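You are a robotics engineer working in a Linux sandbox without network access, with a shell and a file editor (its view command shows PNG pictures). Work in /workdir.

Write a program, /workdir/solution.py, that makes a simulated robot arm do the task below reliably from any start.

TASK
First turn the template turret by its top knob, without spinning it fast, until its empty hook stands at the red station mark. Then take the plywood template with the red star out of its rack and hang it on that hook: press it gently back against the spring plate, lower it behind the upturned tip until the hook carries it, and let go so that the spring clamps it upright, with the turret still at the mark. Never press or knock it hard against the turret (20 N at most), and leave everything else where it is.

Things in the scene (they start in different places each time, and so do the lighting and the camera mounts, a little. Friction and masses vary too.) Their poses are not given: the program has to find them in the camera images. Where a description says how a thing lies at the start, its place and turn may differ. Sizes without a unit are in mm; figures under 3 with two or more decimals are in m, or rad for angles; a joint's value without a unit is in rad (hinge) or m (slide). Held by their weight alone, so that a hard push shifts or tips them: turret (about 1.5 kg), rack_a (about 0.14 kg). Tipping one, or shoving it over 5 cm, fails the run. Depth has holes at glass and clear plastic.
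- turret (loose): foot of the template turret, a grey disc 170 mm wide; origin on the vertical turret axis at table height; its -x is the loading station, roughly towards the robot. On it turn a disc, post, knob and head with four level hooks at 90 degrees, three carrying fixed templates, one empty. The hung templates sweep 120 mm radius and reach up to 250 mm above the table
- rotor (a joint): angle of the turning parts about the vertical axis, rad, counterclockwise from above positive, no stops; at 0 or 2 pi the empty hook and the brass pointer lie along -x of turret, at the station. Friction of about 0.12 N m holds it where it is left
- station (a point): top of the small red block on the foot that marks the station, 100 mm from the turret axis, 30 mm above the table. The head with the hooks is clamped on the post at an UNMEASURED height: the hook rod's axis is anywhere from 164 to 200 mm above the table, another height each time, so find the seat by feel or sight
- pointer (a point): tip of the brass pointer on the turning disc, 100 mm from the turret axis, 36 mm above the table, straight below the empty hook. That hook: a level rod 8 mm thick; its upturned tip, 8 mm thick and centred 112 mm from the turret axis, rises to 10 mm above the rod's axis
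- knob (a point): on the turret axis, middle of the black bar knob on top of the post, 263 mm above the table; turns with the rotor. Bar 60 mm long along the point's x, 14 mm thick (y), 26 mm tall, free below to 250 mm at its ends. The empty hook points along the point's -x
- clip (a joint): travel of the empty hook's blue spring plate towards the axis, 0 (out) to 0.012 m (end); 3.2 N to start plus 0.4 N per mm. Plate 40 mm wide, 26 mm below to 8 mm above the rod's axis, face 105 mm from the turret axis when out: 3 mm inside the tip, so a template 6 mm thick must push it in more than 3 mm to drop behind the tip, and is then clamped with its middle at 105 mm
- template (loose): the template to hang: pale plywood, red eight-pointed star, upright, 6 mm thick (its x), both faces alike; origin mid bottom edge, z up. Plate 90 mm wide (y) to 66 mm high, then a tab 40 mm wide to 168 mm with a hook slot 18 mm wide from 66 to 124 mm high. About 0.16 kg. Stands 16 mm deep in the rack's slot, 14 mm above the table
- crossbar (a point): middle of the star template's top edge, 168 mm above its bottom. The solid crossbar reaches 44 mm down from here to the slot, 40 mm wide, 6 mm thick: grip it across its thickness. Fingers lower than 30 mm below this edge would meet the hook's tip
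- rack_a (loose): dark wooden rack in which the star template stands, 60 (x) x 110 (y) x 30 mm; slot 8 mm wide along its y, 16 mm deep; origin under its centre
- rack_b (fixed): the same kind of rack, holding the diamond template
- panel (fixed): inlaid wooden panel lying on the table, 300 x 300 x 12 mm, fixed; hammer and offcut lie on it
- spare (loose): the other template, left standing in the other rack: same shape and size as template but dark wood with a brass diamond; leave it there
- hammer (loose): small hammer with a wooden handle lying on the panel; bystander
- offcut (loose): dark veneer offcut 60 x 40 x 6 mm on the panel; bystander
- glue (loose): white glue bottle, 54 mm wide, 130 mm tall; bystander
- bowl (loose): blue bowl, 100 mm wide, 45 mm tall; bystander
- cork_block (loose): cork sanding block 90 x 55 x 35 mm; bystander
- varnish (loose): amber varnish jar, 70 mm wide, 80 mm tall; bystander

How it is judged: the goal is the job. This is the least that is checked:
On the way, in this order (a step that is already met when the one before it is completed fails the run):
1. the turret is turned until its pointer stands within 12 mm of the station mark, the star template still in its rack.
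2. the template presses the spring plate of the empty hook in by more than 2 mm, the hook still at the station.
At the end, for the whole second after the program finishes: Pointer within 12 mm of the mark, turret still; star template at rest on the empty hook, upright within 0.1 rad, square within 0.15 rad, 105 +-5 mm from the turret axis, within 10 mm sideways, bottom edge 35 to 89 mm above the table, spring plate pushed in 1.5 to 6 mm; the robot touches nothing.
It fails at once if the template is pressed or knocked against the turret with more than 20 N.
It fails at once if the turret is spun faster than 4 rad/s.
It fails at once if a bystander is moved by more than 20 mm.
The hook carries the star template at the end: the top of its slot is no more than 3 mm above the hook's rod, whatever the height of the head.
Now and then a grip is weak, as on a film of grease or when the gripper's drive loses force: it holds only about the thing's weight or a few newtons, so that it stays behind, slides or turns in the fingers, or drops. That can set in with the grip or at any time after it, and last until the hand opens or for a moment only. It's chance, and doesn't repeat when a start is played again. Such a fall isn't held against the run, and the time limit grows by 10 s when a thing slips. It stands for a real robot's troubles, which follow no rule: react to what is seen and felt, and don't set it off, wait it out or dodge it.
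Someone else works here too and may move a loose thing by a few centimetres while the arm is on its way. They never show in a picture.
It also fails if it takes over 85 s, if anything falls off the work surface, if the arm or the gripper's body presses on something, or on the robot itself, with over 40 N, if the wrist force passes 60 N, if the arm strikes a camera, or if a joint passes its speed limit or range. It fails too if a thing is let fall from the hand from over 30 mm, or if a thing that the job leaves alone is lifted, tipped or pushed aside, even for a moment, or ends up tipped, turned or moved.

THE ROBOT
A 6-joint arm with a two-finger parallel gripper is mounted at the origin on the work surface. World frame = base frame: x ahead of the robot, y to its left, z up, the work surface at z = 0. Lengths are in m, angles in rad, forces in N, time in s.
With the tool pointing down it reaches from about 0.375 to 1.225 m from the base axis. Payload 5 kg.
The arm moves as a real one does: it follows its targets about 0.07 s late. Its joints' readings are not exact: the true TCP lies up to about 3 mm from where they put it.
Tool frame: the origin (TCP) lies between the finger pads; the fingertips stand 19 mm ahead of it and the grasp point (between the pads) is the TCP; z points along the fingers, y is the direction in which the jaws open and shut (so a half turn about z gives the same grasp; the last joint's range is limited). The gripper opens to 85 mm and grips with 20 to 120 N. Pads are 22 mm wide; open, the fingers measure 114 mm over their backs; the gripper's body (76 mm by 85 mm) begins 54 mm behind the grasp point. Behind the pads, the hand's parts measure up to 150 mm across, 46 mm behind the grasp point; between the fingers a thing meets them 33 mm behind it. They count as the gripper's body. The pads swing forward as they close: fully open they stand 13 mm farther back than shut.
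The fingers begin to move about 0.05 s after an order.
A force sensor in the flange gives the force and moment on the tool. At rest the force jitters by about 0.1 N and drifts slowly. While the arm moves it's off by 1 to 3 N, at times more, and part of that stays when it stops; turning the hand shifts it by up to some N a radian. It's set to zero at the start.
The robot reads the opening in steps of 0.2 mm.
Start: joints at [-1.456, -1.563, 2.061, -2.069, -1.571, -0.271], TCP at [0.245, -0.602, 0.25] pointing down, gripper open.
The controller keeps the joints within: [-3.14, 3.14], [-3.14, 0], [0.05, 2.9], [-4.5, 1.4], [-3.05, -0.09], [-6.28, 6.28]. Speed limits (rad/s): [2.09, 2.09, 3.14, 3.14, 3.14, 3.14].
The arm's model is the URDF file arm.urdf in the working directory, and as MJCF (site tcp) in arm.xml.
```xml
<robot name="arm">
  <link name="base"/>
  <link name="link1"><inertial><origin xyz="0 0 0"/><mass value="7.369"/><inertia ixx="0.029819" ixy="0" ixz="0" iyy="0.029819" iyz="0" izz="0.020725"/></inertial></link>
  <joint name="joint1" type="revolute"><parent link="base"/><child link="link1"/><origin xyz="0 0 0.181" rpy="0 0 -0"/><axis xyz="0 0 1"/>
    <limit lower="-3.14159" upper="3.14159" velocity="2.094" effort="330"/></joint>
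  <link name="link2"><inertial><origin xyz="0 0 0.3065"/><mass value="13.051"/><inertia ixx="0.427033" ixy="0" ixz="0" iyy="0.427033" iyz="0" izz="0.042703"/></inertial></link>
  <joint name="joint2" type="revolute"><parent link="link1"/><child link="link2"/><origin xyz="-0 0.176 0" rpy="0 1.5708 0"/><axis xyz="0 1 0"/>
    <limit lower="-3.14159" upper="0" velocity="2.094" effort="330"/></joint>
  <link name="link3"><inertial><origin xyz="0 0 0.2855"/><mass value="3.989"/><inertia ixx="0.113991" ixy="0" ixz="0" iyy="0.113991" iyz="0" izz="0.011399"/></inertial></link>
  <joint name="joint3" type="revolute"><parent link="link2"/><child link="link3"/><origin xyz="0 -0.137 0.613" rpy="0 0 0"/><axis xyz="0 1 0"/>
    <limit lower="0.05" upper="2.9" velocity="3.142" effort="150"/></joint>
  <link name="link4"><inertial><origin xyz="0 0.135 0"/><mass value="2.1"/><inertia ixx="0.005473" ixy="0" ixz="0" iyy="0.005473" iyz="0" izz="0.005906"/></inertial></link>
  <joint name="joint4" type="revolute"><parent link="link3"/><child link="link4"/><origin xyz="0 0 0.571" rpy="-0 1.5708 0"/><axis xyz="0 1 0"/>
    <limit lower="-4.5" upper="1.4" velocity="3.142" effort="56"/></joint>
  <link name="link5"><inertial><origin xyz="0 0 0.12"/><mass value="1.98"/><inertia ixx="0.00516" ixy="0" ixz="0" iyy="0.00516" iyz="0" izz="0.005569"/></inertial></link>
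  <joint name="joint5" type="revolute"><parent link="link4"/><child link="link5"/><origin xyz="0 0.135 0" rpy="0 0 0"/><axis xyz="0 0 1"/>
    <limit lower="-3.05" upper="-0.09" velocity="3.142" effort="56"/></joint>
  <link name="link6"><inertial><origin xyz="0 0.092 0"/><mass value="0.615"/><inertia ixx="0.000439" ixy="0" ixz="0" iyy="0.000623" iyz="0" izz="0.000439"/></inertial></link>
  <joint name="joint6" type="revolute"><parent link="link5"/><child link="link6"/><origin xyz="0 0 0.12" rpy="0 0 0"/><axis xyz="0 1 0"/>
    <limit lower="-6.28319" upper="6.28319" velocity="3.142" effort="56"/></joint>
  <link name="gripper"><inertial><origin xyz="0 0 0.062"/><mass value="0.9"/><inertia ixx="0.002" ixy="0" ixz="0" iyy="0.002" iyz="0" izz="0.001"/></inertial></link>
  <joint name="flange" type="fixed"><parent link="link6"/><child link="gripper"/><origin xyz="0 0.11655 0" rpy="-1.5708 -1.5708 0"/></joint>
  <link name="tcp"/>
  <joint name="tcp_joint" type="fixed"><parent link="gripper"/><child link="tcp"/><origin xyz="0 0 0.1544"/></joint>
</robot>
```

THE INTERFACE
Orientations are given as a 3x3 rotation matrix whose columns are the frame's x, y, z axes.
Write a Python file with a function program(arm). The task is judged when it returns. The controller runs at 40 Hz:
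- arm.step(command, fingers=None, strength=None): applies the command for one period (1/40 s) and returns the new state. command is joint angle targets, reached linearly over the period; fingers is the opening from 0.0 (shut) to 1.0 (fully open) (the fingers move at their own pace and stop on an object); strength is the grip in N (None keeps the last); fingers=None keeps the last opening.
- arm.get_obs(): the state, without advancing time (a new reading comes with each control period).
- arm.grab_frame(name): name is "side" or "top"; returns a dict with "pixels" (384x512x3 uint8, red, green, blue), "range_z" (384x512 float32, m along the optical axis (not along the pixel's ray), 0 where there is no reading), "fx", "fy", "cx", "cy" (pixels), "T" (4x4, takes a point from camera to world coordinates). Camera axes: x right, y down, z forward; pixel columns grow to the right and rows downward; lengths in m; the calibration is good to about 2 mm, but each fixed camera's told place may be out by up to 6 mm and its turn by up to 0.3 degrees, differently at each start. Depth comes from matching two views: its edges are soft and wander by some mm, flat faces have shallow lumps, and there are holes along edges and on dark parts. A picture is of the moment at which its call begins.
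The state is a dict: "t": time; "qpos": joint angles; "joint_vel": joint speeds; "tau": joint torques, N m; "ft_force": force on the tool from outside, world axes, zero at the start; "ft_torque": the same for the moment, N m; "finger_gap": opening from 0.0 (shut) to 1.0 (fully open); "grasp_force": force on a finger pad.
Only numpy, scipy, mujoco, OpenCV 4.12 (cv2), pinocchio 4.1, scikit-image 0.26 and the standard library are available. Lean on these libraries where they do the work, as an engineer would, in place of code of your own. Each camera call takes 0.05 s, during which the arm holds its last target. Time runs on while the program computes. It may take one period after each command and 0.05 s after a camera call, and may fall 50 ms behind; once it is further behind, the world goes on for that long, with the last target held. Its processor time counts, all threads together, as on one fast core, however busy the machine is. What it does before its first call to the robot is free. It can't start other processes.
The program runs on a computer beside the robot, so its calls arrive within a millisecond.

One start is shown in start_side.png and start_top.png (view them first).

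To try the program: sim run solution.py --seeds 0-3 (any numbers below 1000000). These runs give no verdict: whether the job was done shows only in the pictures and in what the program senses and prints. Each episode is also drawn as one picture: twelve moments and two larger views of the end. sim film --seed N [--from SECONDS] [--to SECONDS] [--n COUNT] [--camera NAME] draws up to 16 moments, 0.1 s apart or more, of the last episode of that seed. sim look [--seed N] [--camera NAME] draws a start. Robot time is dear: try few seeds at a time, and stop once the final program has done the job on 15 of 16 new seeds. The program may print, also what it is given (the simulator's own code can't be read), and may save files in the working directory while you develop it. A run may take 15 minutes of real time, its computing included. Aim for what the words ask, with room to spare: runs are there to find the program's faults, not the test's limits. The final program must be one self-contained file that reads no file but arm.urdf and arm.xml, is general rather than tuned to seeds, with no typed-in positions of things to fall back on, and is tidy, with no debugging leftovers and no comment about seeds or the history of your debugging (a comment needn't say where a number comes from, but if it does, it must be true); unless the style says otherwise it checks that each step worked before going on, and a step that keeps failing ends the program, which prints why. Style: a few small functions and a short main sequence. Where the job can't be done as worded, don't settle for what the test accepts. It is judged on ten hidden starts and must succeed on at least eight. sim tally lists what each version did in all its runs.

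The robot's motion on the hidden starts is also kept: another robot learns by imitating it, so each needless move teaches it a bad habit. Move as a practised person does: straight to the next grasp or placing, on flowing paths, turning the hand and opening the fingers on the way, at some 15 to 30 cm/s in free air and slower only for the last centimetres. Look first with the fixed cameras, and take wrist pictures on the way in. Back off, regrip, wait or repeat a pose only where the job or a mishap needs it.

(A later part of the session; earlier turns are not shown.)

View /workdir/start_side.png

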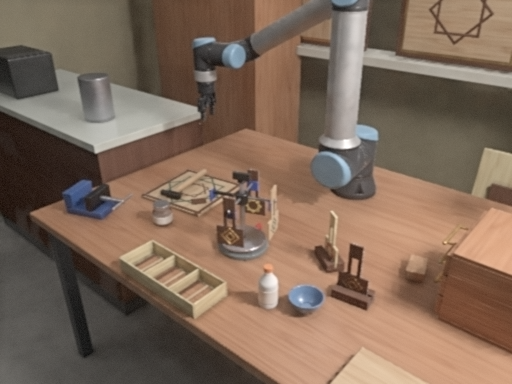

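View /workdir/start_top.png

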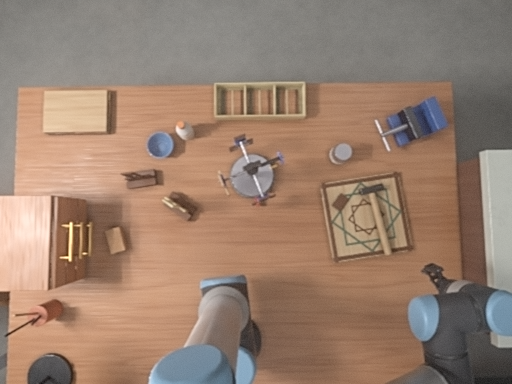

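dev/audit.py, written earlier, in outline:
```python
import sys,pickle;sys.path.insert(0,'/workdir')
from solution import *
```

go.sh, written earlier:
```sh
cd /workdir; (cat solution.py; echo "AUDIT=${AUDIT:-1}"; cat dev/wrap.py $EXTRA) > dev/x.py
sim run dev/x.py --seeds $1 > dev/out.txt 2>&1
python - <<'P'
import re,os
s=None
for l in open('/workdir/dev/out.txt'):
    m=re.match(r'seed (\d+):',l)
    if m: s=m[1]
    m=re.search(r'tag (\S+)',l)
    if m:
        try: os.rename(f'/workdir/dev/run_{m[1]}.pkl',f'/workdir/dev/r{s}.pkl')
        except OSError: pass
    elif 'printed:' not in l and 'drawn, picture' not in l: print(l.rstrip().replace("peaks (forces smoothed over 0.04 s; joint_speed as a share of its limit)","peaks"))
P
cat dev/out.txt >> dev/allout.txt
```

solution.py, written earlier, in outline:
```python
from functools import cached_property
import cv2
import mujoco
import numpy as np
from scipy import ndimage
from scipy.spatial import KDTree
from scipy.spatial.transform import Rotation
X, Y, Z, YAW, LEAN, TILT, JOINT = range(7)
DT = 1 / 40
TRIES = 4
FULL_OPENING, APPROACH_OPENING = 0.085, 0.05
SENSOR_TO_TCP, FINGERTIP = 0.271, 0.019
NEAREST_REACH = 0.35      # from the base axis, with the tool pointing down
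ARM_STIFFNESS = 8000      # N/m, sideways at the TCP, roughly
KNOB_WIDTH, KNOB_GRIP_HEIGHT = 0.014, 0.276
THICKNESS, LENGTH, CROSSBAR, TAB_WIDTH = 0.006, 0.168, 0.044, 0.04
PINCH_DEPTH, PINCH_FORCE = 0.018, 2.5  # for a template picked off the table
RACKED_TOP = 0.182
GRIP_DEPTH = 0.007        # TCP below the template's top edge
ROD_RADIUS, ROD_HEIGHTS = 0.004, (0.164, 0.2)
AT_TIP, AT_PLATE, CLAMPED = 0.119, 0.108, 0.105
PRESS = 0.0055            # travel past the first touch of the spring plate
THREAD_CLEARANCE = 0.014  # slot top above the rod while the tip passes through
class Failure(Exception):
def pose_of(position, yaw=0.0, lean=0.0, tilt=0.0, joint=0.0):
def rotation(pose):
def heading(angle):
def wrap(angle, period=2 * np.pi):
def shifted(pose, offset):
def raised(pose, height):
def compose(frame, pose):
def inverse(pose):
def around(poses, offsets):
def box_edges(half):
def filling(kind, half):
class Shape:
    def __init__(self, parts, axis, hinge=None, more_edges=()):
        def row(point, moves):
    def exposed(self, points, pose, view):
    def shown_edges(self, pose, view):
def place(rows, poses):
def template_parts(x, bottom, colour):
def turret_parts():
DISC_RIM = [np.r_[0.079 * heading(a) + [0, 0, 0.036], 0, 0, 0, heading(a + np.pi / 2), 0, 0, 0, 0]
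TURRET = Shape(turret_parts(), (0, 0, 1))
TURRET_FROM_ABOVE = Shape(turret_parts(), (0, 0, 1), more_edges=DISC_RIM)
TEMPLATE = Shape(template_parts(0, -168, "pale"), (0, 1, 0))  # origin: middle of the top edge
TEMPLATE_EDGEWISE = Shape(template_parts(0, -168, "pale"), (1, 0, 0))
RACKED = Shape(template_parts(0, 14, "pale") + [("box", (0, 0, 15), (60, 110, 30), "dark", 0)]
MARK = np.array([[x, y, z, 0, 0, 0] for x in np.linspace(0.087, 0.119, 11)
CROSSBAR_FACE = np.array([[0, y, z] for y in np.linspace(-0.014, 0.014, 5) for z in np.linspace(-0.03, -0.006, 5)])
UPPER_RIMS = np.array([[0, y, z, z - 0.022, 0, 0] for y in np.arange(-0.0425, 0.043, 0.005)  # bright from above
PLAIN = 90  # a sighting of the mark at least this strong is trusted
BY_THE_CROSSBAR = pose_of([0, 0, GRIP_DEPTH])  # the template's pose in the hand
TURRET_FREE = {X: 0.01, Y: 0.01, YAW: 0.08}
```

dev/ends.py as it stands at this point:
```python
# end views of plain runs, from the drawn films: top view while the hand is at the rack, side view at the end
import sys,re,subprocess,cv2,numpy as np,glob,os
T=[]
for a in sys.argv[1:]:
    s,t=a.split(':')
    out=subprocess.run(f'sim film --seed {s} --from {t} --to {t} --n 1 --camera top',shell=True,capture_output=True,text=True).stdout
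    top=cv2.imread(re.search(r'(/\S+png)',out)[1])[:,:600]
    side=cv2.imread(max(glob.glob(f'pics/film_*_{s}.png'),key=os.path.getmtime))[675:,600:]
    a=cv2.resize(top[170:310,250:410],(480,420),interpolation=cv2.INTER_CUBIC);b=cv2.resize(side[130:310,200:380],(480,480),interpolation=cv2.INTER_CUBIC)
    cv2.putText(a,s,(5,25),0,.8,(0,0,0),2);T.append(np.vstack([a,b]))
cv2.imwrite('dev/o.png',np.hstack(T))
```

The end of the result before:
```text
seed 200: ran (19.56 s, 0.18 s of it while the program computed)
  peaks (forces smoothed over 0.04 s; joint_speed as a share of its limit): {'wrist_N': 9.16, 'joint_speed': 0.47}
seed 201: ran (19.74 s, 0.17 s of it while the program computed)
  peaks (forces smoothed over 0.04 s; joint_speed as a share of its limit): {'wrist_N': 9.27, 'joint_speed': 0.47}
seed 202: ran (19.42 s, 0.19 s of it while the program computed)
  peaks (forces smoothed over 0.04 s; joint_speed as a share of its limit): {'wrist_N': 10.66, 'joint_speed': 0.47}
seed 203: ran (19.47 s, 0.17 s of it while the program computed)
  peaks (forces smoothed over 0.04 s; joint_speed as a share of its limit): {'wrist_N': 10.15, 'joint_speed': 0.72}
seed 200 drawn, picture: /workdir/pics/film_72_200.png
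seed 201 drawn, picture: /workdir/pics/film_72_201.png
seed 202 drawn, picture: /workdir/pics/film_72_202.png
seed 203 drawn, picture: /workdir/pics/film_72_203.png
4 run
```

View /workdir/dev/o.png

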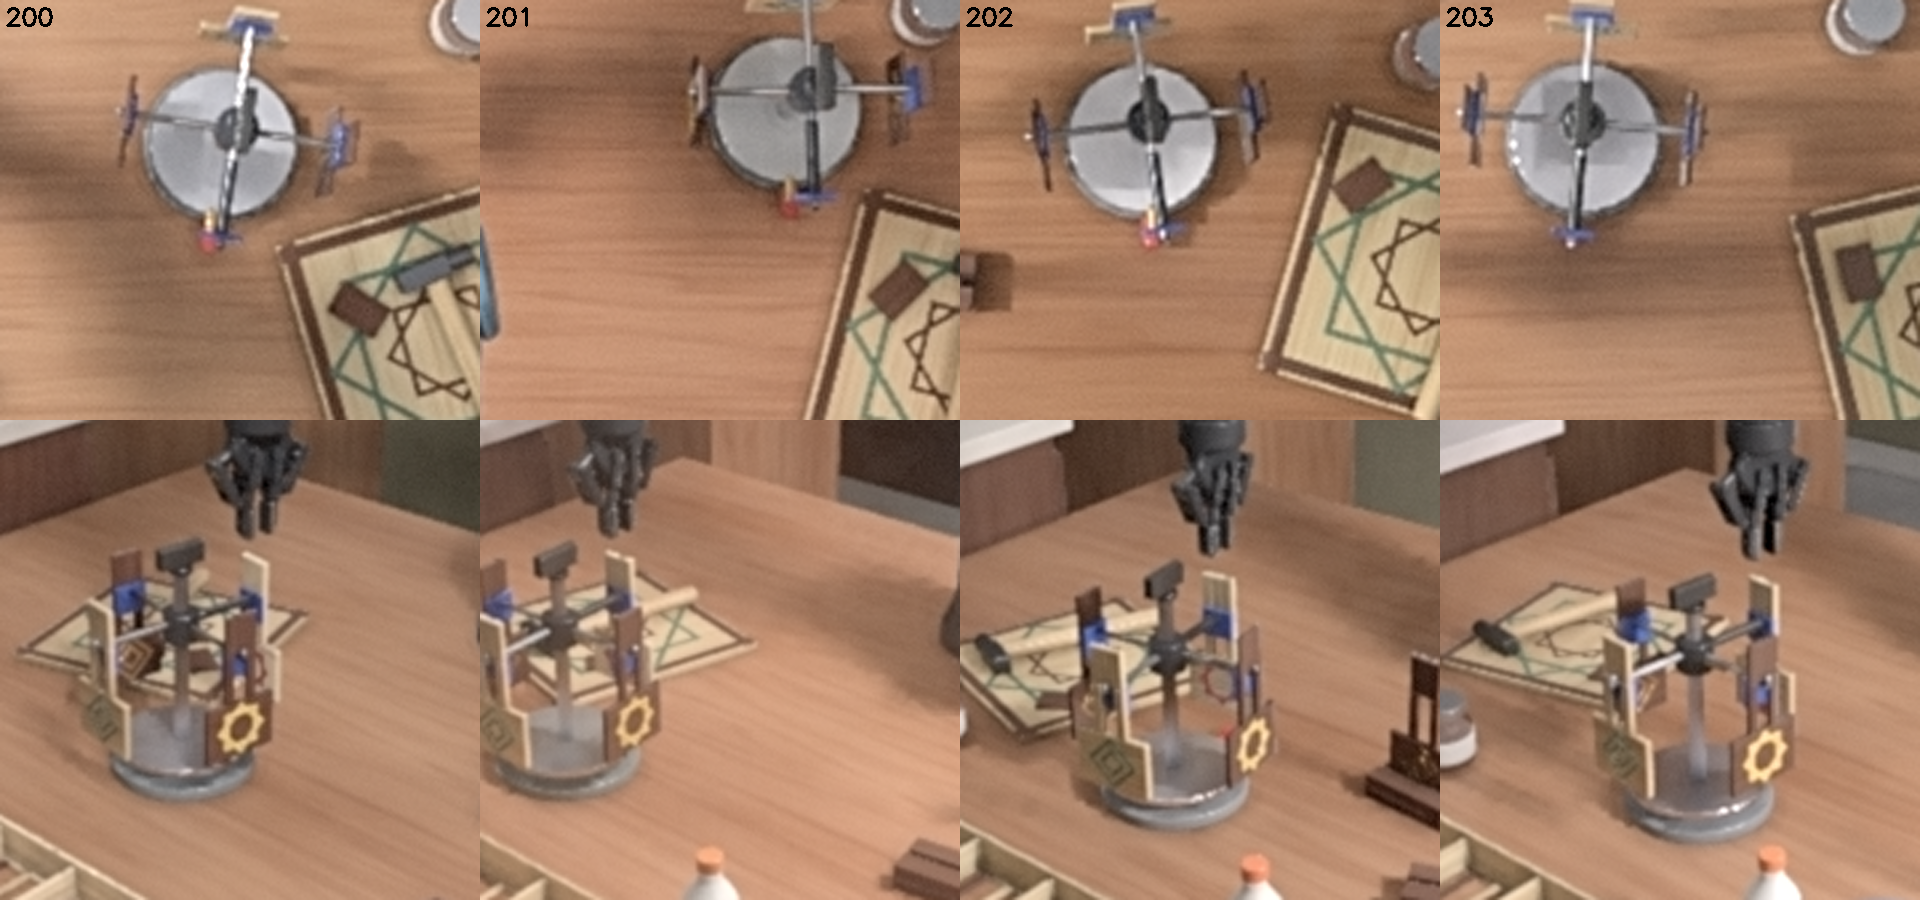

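```bash
cd /workdir && sed -i 's/top\[170:310,250:410\]/top[160:300,250:410]/;s/side\[130:310,200:380\]/side[130:310,180:360]/' dev/ends.py; sim run solution.py --seeds 204-207 | tee -a dev/final.txt | grep -v drawn; python dev/ends.py 204:11.3 205:11.3 206:11.3 207:11.3
```

View /workdir/dev/o.png

```text
seed 204: ran (4.53 s, 0.17 s of it while the program computed)
  peaks (forces smoothed over 0.04 s; joint_speed as a share of its limit): {'wrist_N': 2.05, 'joint_speed': 0.28}
  printed:
    Stopped: lost sight of the turret
seed 205: ran (18.67 s, 0.19 s of it while the program computed)
  peaks (forces smoothed over 0.04 s; joint_speed as a share of its limit): {'wrist_N': 8.93, 'joint_speed': 0.47}
seed 206: ran (19.71 s, 0.18 s of it while the program computed)
  peaks (forces smoothed over 0.04 s; joint_speed as a share of its limit): {'wrist_N': 8.78, 'joint_speed': 0.48}
seed 207: ran (19.45 s, 0.2 s of it while the program computed)
  peaks (forces smoothed over 0.04 s; joint_speed as a share of its limit): {'wrist_N': 9.31, 'joint_speed': 0.67}; upsets: ['turret was moved 16 mm at 3.3 s']
4 run
```

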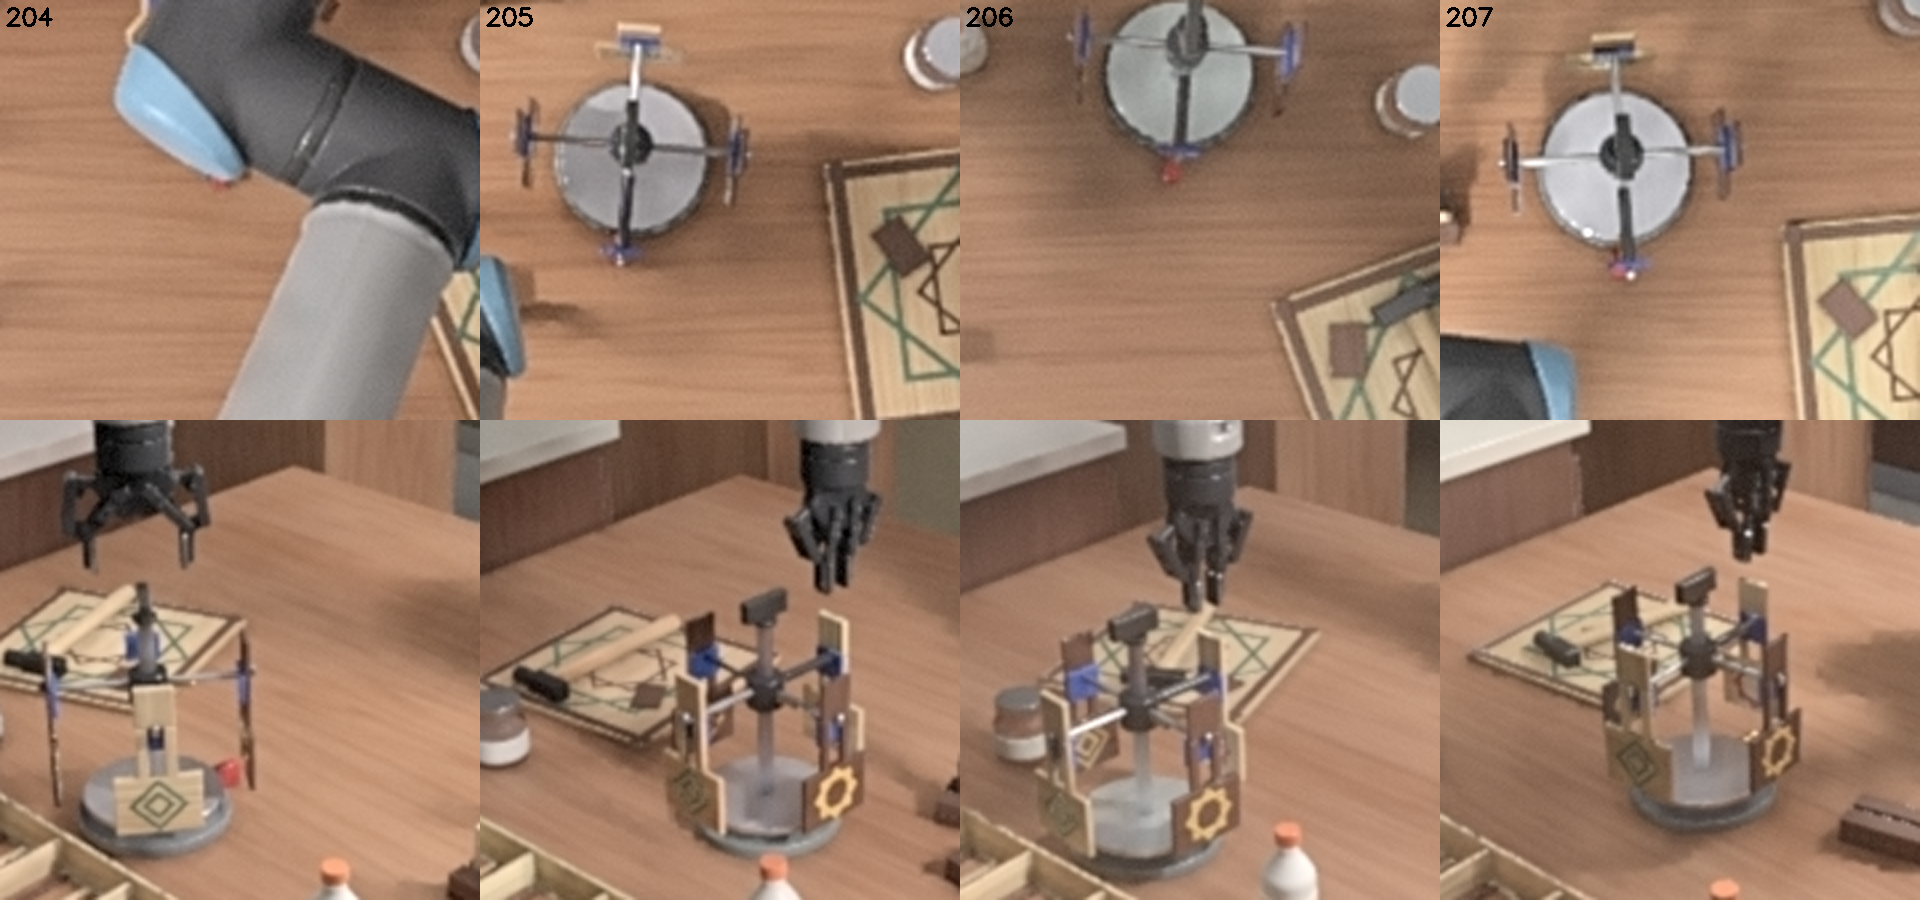

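```bash
cd /workdir && bash dev/go.sh 204; cat > dev/scores.py <<'E'
import sys,pickle;sys.path.insert(0,'/workdir')
import solution as S
from solution import *
np.set_printoptions(precision=2,suppress=True,linewidth=200)
class A:
    def __init__(s,F): s.F={n:f for n,o,f in F[:2]}
    def grab_frame(s,n): return s.F[n]
log=[];_s=S.search
def spy(sh,p,v,f):
    r=_s(sh,p,v,f);log.append((sh,len(v),r[1]));return r
S.search=spy
for s in sys.argv[1:]:
    R=pickle.load(open(f'dev/r{s}.pkl','rb'));log.clear();sc=Scene(A(R['frames']));both=[l[2] for l in log if l[1]==2]
    v=View(R['frames'][2][2],sc.fixes['side']);out=[]
    for th in (sc.turret,sc.rack):
        g=np.arange(-0.072,0.073,0.012);P=around(th.pose+th.bias,{X:g,Y:g})
        p,score=_s(th.shape,P,[v],th.free);p=refine(th.shape,p,[v],th.free)
        absent=_s(th.shape,P+pose_of([.25,0,0] if th is sc.turret else [.05,.25,0]),[v],th.free)[1]
        out+=['| %.2f absent %.2f'%(score,absent),(p-th.pose-th.bias)[[0,1,3]]*1000]
    print(s,'both',np.array(both),*out)
E
python dev/scores.py 204 $(seq 1 31) 102 103
```

```text
seed 204: ran (7.07 s, 0.17 s of it while the program computed)
  peaks: {'wrist_N': 2.16, 'joint_speed': 0.36}
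     0.00 mark 3.037 (near 2.912) 195
    turret [ 700.7 -160.5 2466.7  181.3] bias [ 7.7  7.8 13.3  0. ] turn 0.58 rack [571.8 224.2 -68.3  -3.8] bias [ 2.3  1.9  0.6 -6.2]
    Stopped: lost sight of the turret
     3.20 END
    audit top-robot [ 0.  -0.3 -8.2]
1 run
204 both [0.43 2.09] | 0.34 absent -0.23 [0.29 0.26 1.14] | 2.07 absent 0.19 [-0.08  0.1   2.02]
1 both [0.83 1.95] | 1.16 absent -0.38 [-0.25 -0.29  0.07] | 2.19 absent 1.18 [-0.04 -0.11  6.34]
2 both [1.03 2.  ] | 1.60 absent -0.25 [ 0.09 -0.02  9.29] | 1.95 absent 0.61 [ 0.23 -0.48  0.1 ]
3 both [0.88 1.99] | 1.07 absent -0.32 [-0.42 -0.14 -2.37] | 1.91 absent 0.35 [-0.17 -0.04 -1.67]
4 both [0.83 1.99] | 1.65 absent -0.26 [ 0.21 -0.15  2.01] | 2.06 absent 1.29 [-0.09 -0.26 -3.7 ]
5 both [0.99 2.24] | 1.26 absent -0.21 [ 0.08 -0.    0.14] | 2.16 absent 1.26 [-0.34  0.06 -0.8 ]
6 both [1.12 1.92] | 1.53 absent 0.07 [-0.42 -0.57 -1.97] | 1.71 absent 1.09 [-0.1   0.07 -6.59]
7 both [0.85 1.67] | 1.06 absent -0.12 [-0.12 -0.15 -0.37] | 1.71 absent 0.98 [0.27 0.16 2.39]
8 both [1.04 2.08] | 1.28 absent -0.17 [-0.27  0.18  0.3 ] | 1.95 absent 0.32 [ 0.13  0.01 -1.64]
9 both [0.86 1.98] | 1.07 absent -0.36 [ 0.54  0.37 -8.82] | 2.00 absent 0.30 [0.6  0.03 1.94]
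10 both [0.82 1.95] | 1.02 absent -0.35 [-0.06 -0.23  1.1 ] | 2.09 absent 0.26 [ 0.13  0.36 -0.01]
11 both [0.78 1.81] | 0.97 absent 0.08 [-0.05  0.12 -2.1 ] | 1.85 absent 0.12 [ 0.61 -0.48  3.37]
12 both [0.62 2.09] | 0.73 absent -0.39 [-0.51 -0.25 -0.8 ] | 2.17 absent 0.71 [-0.08 -0.17 -9.42]
13 both [0.98 1.89] | 1.29 absent -0.02 [-0.2  -0.01 -1.48] | 2.06 absent 1.30 [-0.17 -0.07  2.1 ]
14 both [0.69 1.85] | 1.10 absent -0.32 [ 0.28  0.3  -0.55] | 2.01 absent 0.51 [0.12 0.09 0.14]
15 both [1.24 2.09] | 1.76 absent -0.13 [-0.17 -0.02  3.78] | 2.32 absent 1.11 [-0.25 -0.15  6.68]
16 both [1.03 2.16] | 1.69 absent -0.21 [0.01 0.16 2.54] | 2.42 absent 0.42 [ 0.11 -0.02  3.49]
17 both [0.94 1.97] | 1.29 absent -0.04 [-0.45 -0.36 -0.67] | 1.99 absent 1.01 [-0.13 -0.01  1.32]
18 both [1.28 2.07] | 1.48 absent -0.13 [-1.46 -1.32  1.36] | 2.14 absent 0.93 [ 0.08 -0.06  2.6 ]
19 both [0.9 2.1] | 1.24 absent -0.11 [-0.58 -0.51 -0.01] | 2.29 absent 0.24 [0.11 0.05 2.19]
20 both [1.   1.78] | 1.30 absent -0.38 [-0.71 -0.57  0.06] | 1.49 absent 0.22 [ -0.32   0.1  -12.12]
21 both [1.09 2.12] | 1.35 absent -0.30 [0.25 0.02 5.43] | 2.33 absent 0.99 [-0.04  0.06 -3.59]
22 both [0.76 2.02] | 0.92 absent -0.16 [-0.02  0.05 -0.32] | 1.78 absent 0.99 [ 0.24  0.09 -2.49]
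23 both [1.04 2.18] | 1.49 absent -0.29 [ 0.07 -1.3  19.57] | 2.16 absent 0.98 [-0.2  -0.04 -0.73]
24 both [0.81 1.71] | 1.41 absent -0.32 [-1.03 -1.18  5.31] | 1.83 absent 0.91 [-0.11  0.14 -2.05]
25 both [0.67 2.06] | 0.50 absent -0.36 [ 0.07  0.17 -0.39] | 2.16 absent 0.46 [ 0.04  0.04 -0.03]
26 both [0.91 1.45] | 1.45 absent -0.31 [-0.38  0.04  0.63] | 1.19 absent 1.11 [ 0.51  0.23 10.43]
27 both [1.03 1.79] | 1.49 absent -0.10 [-0.59 -0.32 -0.57] | 1.93 absent 0.97 [0.03 0.03 3.38]
28 both [0.75 1.93] | 0.59 absent -0.25 [0.25 0.33 0.5 ] | 2.04 absent 0.77 [-0.19  0.05 -4.81]
29 both [0.9  1.98] | 0.98 absent -0.02 [-0.38 -0.18  0.84] | 1.97 absent 0.33 [ 0.07 -0.24 -3.09]
30 both [0.91 2.27] | 1.52 absent -0.45 [-0.25 -0.13 -0.65] | 2.50 absent 0.62 [-0.09 -0.08  7.79]
31 both [1.05 1.82] | 1.12 absent -0.31 [-1.   -0.89 -0.66] | 1.98 absent 0.92 [-0.01 -0.06  2.28]
102 both [0.78 1.43] | 1.01 absent -0.45 [0.99 0.67 8.28] | 1.59 absent 0.89 [-0.2   0.13 -9.5 ]
103 both [1.11 2.07] | 1.70 absent -0.04 [-0.19 -0.1  -0.03] | 2.02 absent 1.02 [ 0.02 -0.24 10.03]
```

```bash
cd /workdir && grep -o "turn -\?[0-9.]*" dev/allout.txt | sort -u -k2 -g | awk '{printf "%s ",$2}'; echo; cat > dev/part.py <<'E'
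import sys,pickle;sys.path.insert(0,'/workdir')
from solution import *
np.set_printoptions(precision=1,suppress=True,linewidth=200)
m=mujoco.MjModel.from_xml_path('arm.xml');d=mujoco.MjData(m)
def fk(q):
    d.qpos[:]=q;mujoco.mj_kinematics(m,d);return d.site_xpos[0].copy(),(d.site_xmat[0].reshape(3,3)@Hand.DOWN.T)[:,0]*[1,1,0]
E=[]
for s in sys.argv[1:]:
    L=pickle.load(open(f'dev/r{s}.pkl','rb'))['log'];g=np.array([l[0]['grasp_force'] for l in L])
    a=np.argmax(g>20);b=a+np.argmax([l[2]>.2 for l in L[a:]]);z=L[a-12][0]['ft_torque']
    P,J=map(np.array,zip(*[fk(l[0]['qpos']) for l in L[a:b]]));M=np.array([l[0]['ft_torque']-z for l in L[a:b]])
    F=np.cross([0,0,1],M)/SENSOR_TO_TCP;ang=abs(np.unwrap(np.arctan2(J[:,1],J[:,0]))-np.arctan2(J[0,1],J[0,0]))
    if ang[-1]<1: continue
    k=ang>.0005;pl=(J*(P+F/8000)).sum(1);sol=lambda k:np.linalg.lstsq(J[k],pl[k],rcond=None)[0]
    full=sol(k);r=[]
    for lim in (.4,.6,.9):
        kk=k&(ang<lim);e=(sol(kk)-full)*1000;j=J[kk].mean(0);r+=[e@j,e@np.cross([0,0,1],j)]
    E.append(r);print(s,'%.2f'%ang[-1],np.array(r))
print('rms',np.sqrt((np.array(E)**2).mean(0)))
E
python dev/part.py $(seq 4 29) 31 102 103
cat > dev/edge.py <<'E'
import sys,pickle;sys.path.insert(0,'/workdir')
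from solution import *
np.set_printoptions(precision=2,suppress=True,linewidth=200)
class A:
    def __init__(s,F): s.F={n:f for n,o,f in F[:2]}
    def grab_frame(s,n): return s.F[n]
rng=np.random.default_rng(0)
for s in sys.argv[1:]:
    R=pickle.load(open(f'dev/r{s}.pkl','rb'));sc=Scene(A(R['frames']));th=sc.turret
    top,side=[View(f,sc.fixes[n]) for n,o,f in R['frames'][:2]];top=View(R['frames'][0][2],levelling(R['frames'][0][2]))
    P=around(pose_of(th.pose[:3],joint=.182),{YAW:np.arange(0,2*np.pi,.1),JOINT:[-.012,0,.012]});a=agreement(TURRET,P,[top,side])
    near=abs(wrap(P[:,YAW]-th.pose[YAW]))<.4
    v=View(R['frames'][2][2],sc.fixes['side']);g=np.arange(-0.072,0.073,0.012);E=[]
    for k in range(12):
        p0=th.pose+th.bias+pose_of(.03*heading(rng.uniform(0,7)),rng.uniform(-.03,.03))
        p,score=search(TURRET,around(p0,{X:g,Y:g}),[v],th.free);p=refine(TURRET,p,[v],th.free)-th.pose-th.bias
        E.append([np.hypot(*p[:2])*1000,abs(p[3])*1000,score])
    E=np.array(E);print(s,'right %.2f other %.2f'%(a[near].max(),a[~near].max()),'max err',E[:,:2].max(0),'min score %.2f'%E[:,2].min())
E
python dev/edge.py 204 25 28 12 14 22 11 102 3
```

```text
-3.08 -2.66 -2.43 -2.28 -2.23 -1.86 -1.58 -1.49 -1.32 -1.31 -1.29 -1.19 -1.18 -1.17 -0.99 0.58 1.12 1.22 1.36 1.39 1.61 1.63 1.70 1.90 2.02 2.32 2.41 2.48 2.56 2.62 2.66 2.70 2.77 2.78 2.79 2.92 2.94 
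4 2.77 [0.  0.1 0.  0.1 0.  0. ]
5 1.19 [ 0.  -0.9  0.  -0.3  0.  -0. ]
6 1.12 [0.  1.3 0.  0.5 0.  0. ]
7 2.23 [-0.   0.5 -0.   0.1 -0.  -0.1]
8 1.61 [-0.  -1.  -0.  -0.3 -0.  -0. ]
9 2.32 [ 0.   0.1  0.  -0.   0.  -0. ]
10 3.14 [ 0.1 -1.2  0.1 -0.2  0.1  0.1]
11 1.58 [-0.  -0.1 -0.  -0.   0.  -0. ]
12 2.43 [ 0.  -0.2  0.  -0.   0.   0.1]
13 1.31 [-0.   0.1 -0.   0.  -0.   0. ]
14 2.62 [ 0.1  0.7  0.1  0.2  0.  -0. ]
15 2.92 [-0.1 -0.9 -0.1 -0.2 -0.1  0. ]
16 2.70 [-0.1 -0.7 -0.1 -0.3 -0.1  0. ]
17 1.86 [-0.   0.5 -0.   0.1 -0.  -0.1]
18 1.22 [ 0.  -0.5 -0.  -0.2 -0.  -0.1]
19 2.28 [ 0.  -0.4  0.  -0.   0.   0.1]
20 2.70 [0.4 1.  0.3 1.2 0.2 1. ]
21 2.66 [ 0.1  0.4  0.   0.1  0.  -0.1]
22 1.36 [-0.  -0.9 -0.  -0.4 -0.  -0. ]
23 2.56 [-0.  -0.7 -0.  -0.2 -0.  -0. ]
24 2.89 [ 0.1  0.6  0.1  0.2  0.1 -0.1]
26 1.90 [-0.1 -0.9 -0.1 -0.2 -0.   0.2]
27 1.36 [ 0.   0.4  0.   0.  -0.  -0. ]
28 1.18 [-0.   0.6 -0.   0.2 -0.   0. ]
29 1.49 [ 0.  -0.2  0.  -0.1  0.  -0. ]
31 2.48 [-0.  -0.2 -0.  -0.1 -0.  -0. ]
102 2.41 [ 0.   0.1  0.  -0.1  0.  -0.1]
103 1.66 [0.  0.6 0.  0.2 0.  0. ]
rms [0.1 0.7 0.1 0.3 0.  0.2]
204 right 0.26 other 0.68 max err [0.52 1.08] min score 0.19
25 right 0.66 other 0.34 max err [0.23 0.41] min score 0.50
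28 right 0.64 other 0.30 max err [0.41 0.88] min score 0.60
12 right 0.51 other 0.36 max err [0.59 0.79] min score 0.65
14 right 0.61 other 0.55 max err [0.45 0.71] min score 1.07
22 right 0.83 other 0.41 max err [0.15 0.95] min score 0.89
11 right 0.56 other 0.40 max err [0.16 2.48] min score 0.87
102 right 0.69 other 0.35 max err [1.84 8.75] min score 0.94
3 right 0.80 other 0.56 max err [0.47 2.37] min score 1.03
```

```bash
cd /workdir && cat > dev/quad.py <<'E'
import sys,pickle,time;sys.path.insert(0,'/workdir')
from solution import *
np.set_printoptions(precision=2,suppress=True,linewidth=200)
for s in sys.argv[1:]:
    F=pickle.load(open(f'dev/r{s}.pkl','rb'))['frames'];top,side=[View(f,levelling(f)) for n,o,f in F[:2]]
    a,b=find_turret(top,side);q={YAW:np.arange(4)*np.pi/2}
    A=agreement(TURRET,around(a,q),[top]);B=agreement(TURRET,around(b,q),[side])
    oa=np.array([outline(TURRET,p[None],[top],.8)[0] for p in around(a,q)]);ob=np.array([outline(TURRET,p[None],[side],.8)[0] for p in around(b,q)])
    mg=lambda v:v[0]-v[1:].max()
    print(s,'top',A,'side',B,'| margins top %.2f side %.2f sum %.2f | outline top %.3f side %.3f | all %.2f'%(mg(A),mg(B),mg(A+B),mg(oa),mg(ob),mg(A+B+4*(oa+ob))))
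E
python dev/quad.py 204 $(seq 0 31) 102 103
python - <<'E'
import sys,pickle;sys.path.insert(0,'dev')
from audit import *
T=[]
for s in (204,14,12):
    F=pickle.load(open(f'dev/r{s}.pkl','rb'))['frames'];top,side=[View(f,levelling(f)) for n,o,f in F[:2]]
    a,b=find_turret(top,side);T.append(np.vstack([crop(top,a[:3]+[0,0,.15],45,480),crop(side,b[:3]+[0,0,.15],55,480)]))
cv2.imwrite('dev/o.png',np.hstack(T))
E
```

View /workdir/dev/o.png

```text
204 top [0.65 0.9  0.31 0.58] side [ 0.08  0.25  0.06 -0.22] | margins top -0.25 side -0.17 sum -0.41 | outline top -0.045 side -0.044 | all -0.77
0 top [0.59 0.45 0.44 0.26] side [1.54 0.95 0.97 0.75] | margins top 0.13 side 0.56 sum 0.71 | outline top 0.018 side 0.060 | all 1.02
1 top [0.66 0.15 0.35 0.23] side [0.95 0.06 0.33 0.33] | margins top 0.30 side 0.62 sum 0.92 | outline top 0.031 side 0.023 | all 1.14
2 top [0.6  0.33 0.32 0.34] side [1.49 0.65 0.91 0.75] | margins top 0.26 side 0.57 sum 0.85 | outline top 0.050 side 0.050 | all 1.25
3 top [0.63 0.02 0.41 0.24] side [1.   0.54 0.41 0.8 ] | margins top 0.22 side 0.20 sum 0.58 | outline top 0.022 side 0.085 | all 1.06
4 top [0.66 0.39 0.3  0.17] side [1.49 0.58 0.85 0.78] | margins top 0.27 side 0.64 sum 1.00 | outline top 0.054 side 0.046 | all 1.40
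5 top [0.8  0.48 0.47 0.44] side [1.06 0.68 0.44 0.51] | margins top 0.32 side 0.38 sum 0.70 | outline top 0.065 side 0.036 | all 1.28
6 top [0.71 0.46 0.39 0.22] side [1.41 0.91 0.62 0.7 ] | margins top 0.24 side 0.49 sum 0.73 | outline top 0.042 side 0.058 | all 1.34
7 top [0.83 0.18 0.47 0.32] side [1.07 0.2  0.49 0.38] | margins top 0.36 side 0.58 sum 0.94 | outline top 0.046 side 0.056 | all 1.41
8 top [0.6  0.39 0.29 0.13] side [1.31 0.75 0.83 0.45] | margins top 0.22 side 0.48 sum 0.78 | outline top 0.015 side 0.056 | all 1.07
9 top [0.56 0.32 0.46 0.27] side [1.01 0.42 0.38 0.56] | margins top 0.10 side 0.45 sum 0.73 | outline top 0.016 side 0.026 | all 0.90
10 top [0.57 0.13 0.27 0.32] side [0.74 0.04 0.25 0.29] | margins top 0.25 side 0.45 sum 0.70 | outline top 0.056 side 0.041 | all 1.17
11 top [0.88 0.44 0.59 0.74] side [0.87 0.43 0.4  0.51] | margins top 0.15 side 0.36 sum 0.51 | outline top 0.030 side 0.063 | all 1.03
12 top [0.72 0.32 0.39 0.47] side [ 0.56 -0.19  0.21  0.05] | margins top 0.25 side 0.35 sum 0.68 | outline top 0.058 side 0.060 | all 1.26
13 top [0.79 0.25 0.56 0.41] side [1.14 0.35 0.34 0.36] | margins top 0.23 side 0.78 sum 1.04 | outline top 0.036 side 0.062 | all 1.43
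14 top [0.59 0.3  0.27 0.33] side [1.03 0.77 0.55 0.59] | margins top 0.26 side 0.26 sum 0.55 | outline top 0.011 side 0.029 | all 0.96
15 top [0.68 0.15 0.31 0.35] side [1.73 0.92 1.24 1.19] | margins top 0.33 side 0.49 sum 0.86 | outline top 0.054 side 0.043 | all 1.25
16 top [0.48 0.4  0.28 0.25] side [1.42 0.72 0.85 0.81] | margins top 0.08 side 0.58 sum 0.78 | outline top 0.009 side 0.039 | all 0.97
17 top [ 0.72 -0.    0.29  0.25] side [1.24 0.47 0.51 0.48] | margins top 0.43 side 0.73 sum 1.16 | outline top 0.041 side 0.057 | all 1.63
18 top [0.8  0.69 0.54 0.37] side [1.65 1.06 0.95 0.85] | margins top 0.11 side 0.59 sum 0.70 | outline top -0.005 side 0.078 | all 1.26
19 top [0.8  0.14 0.44 0.4 ] side [1.15 0.34 0.4  0.5 ] | margins top 0.37 side 0.65 sum 1.05 | outline top 0.029 side 0.028 | all 1.45
20 top [0.64 0.31 0.32 0.27] side [1.15 0.3  0.31 0.52] | margins top 0.32 side 0.63 sum 1.00 | outline top 0.028 side 0.079 | all 1.53
21 top [0.58 0.48 0.45 0.23] side [1.4  0.62 0.8  0.69] | margins top 0.11 side 0.60 sum 0.73 | outline top 0.001 side 0.013 | all 0.79
22 top [0.74 0.48 0.34 0.43] side [1.   0.44 0.23 0.18] | margins top 0.26 side 0.57 sum 0.83 | outline top 0.012 side 0.033 | all 1.36
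23 top [0.65 0.43 0.26 0.3 ] side [1.3  0.65 0.57 0.47] | margins top 0.22 side 0.65 sum 0.87 | outline top 0.026 side 0.041 | all 1.39
24 top [0.6  0.34 0.18 0.09] side [1.02 0.28 0.56 0.46] | margins top 0.26 side 0.46 sum 0.88 | outline top 0.054 side 0.015 | all 1.15
25 top [ 0.49 -0.04  0.34  0.17] side [ 0.48  0.29 -0.07  0.21] | margins top 0.15 side 0.19 sum 0.59 | outline top 0.026 side 0.034 | all 0.95
26 top [0.38 0.36 0.25 0.07] side [1.49 0.81 0.84 0.68] | margins top 0.02 side 0.64 sum 0.70 | outline top 0.008 side 0.025 | all 0.91
27 top [0.71 0.45 0.51 0.23] side [1.42 0.84 0.95 0.65] | margins top 0.19 side 0.47 sum 0.66 | outline top 0.007 side 0.029 | all 0.81
28 top [0.71 0.23 0.39 0.36] side [ 0.5   0.36 -0.05  0.08] | margins top 0.32 side 0.15 sum 0.62 | outline top 0.052 side 0.033 | all 1.03
29 top [0.77 0.43 0.38 0.39] side [1.02 0.46 0.58 0.75] | margins top 0.34 side 0.27 sum 0.65 | outline top 0.052 side 0.035 | all 0.99
30 top [0.64 0.39 0.24 0.15] side [1.19 0.52 0.62 0.56] | margins top 0.26 side 0.56 sum 0.92 | outline top -0.005 side 0.043 | all 1.12
31 top [0.87 0.54 0.61 0.39] side [1.16 0.84 0.64 0.37] | margins top 0.26 side 0.32 sum 0.66 | outline top 0.072 side 0.058 | all 1.25
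102 top [0.63 0.32 0.27 0.04] side [0.88 0.44 0.27 0.23] | margins top 0.31 side 0.44 sum 0.75 | outline top 0.025 side 0.054 | all 1.28
103 top [0.64 0.4  0.23 0.29] side [1.59 1.14 1.02 0.81] | margins top 0.24 side 0.45 sum 0.69 | outline top -0.001 side 0.050 | all 1.07
```

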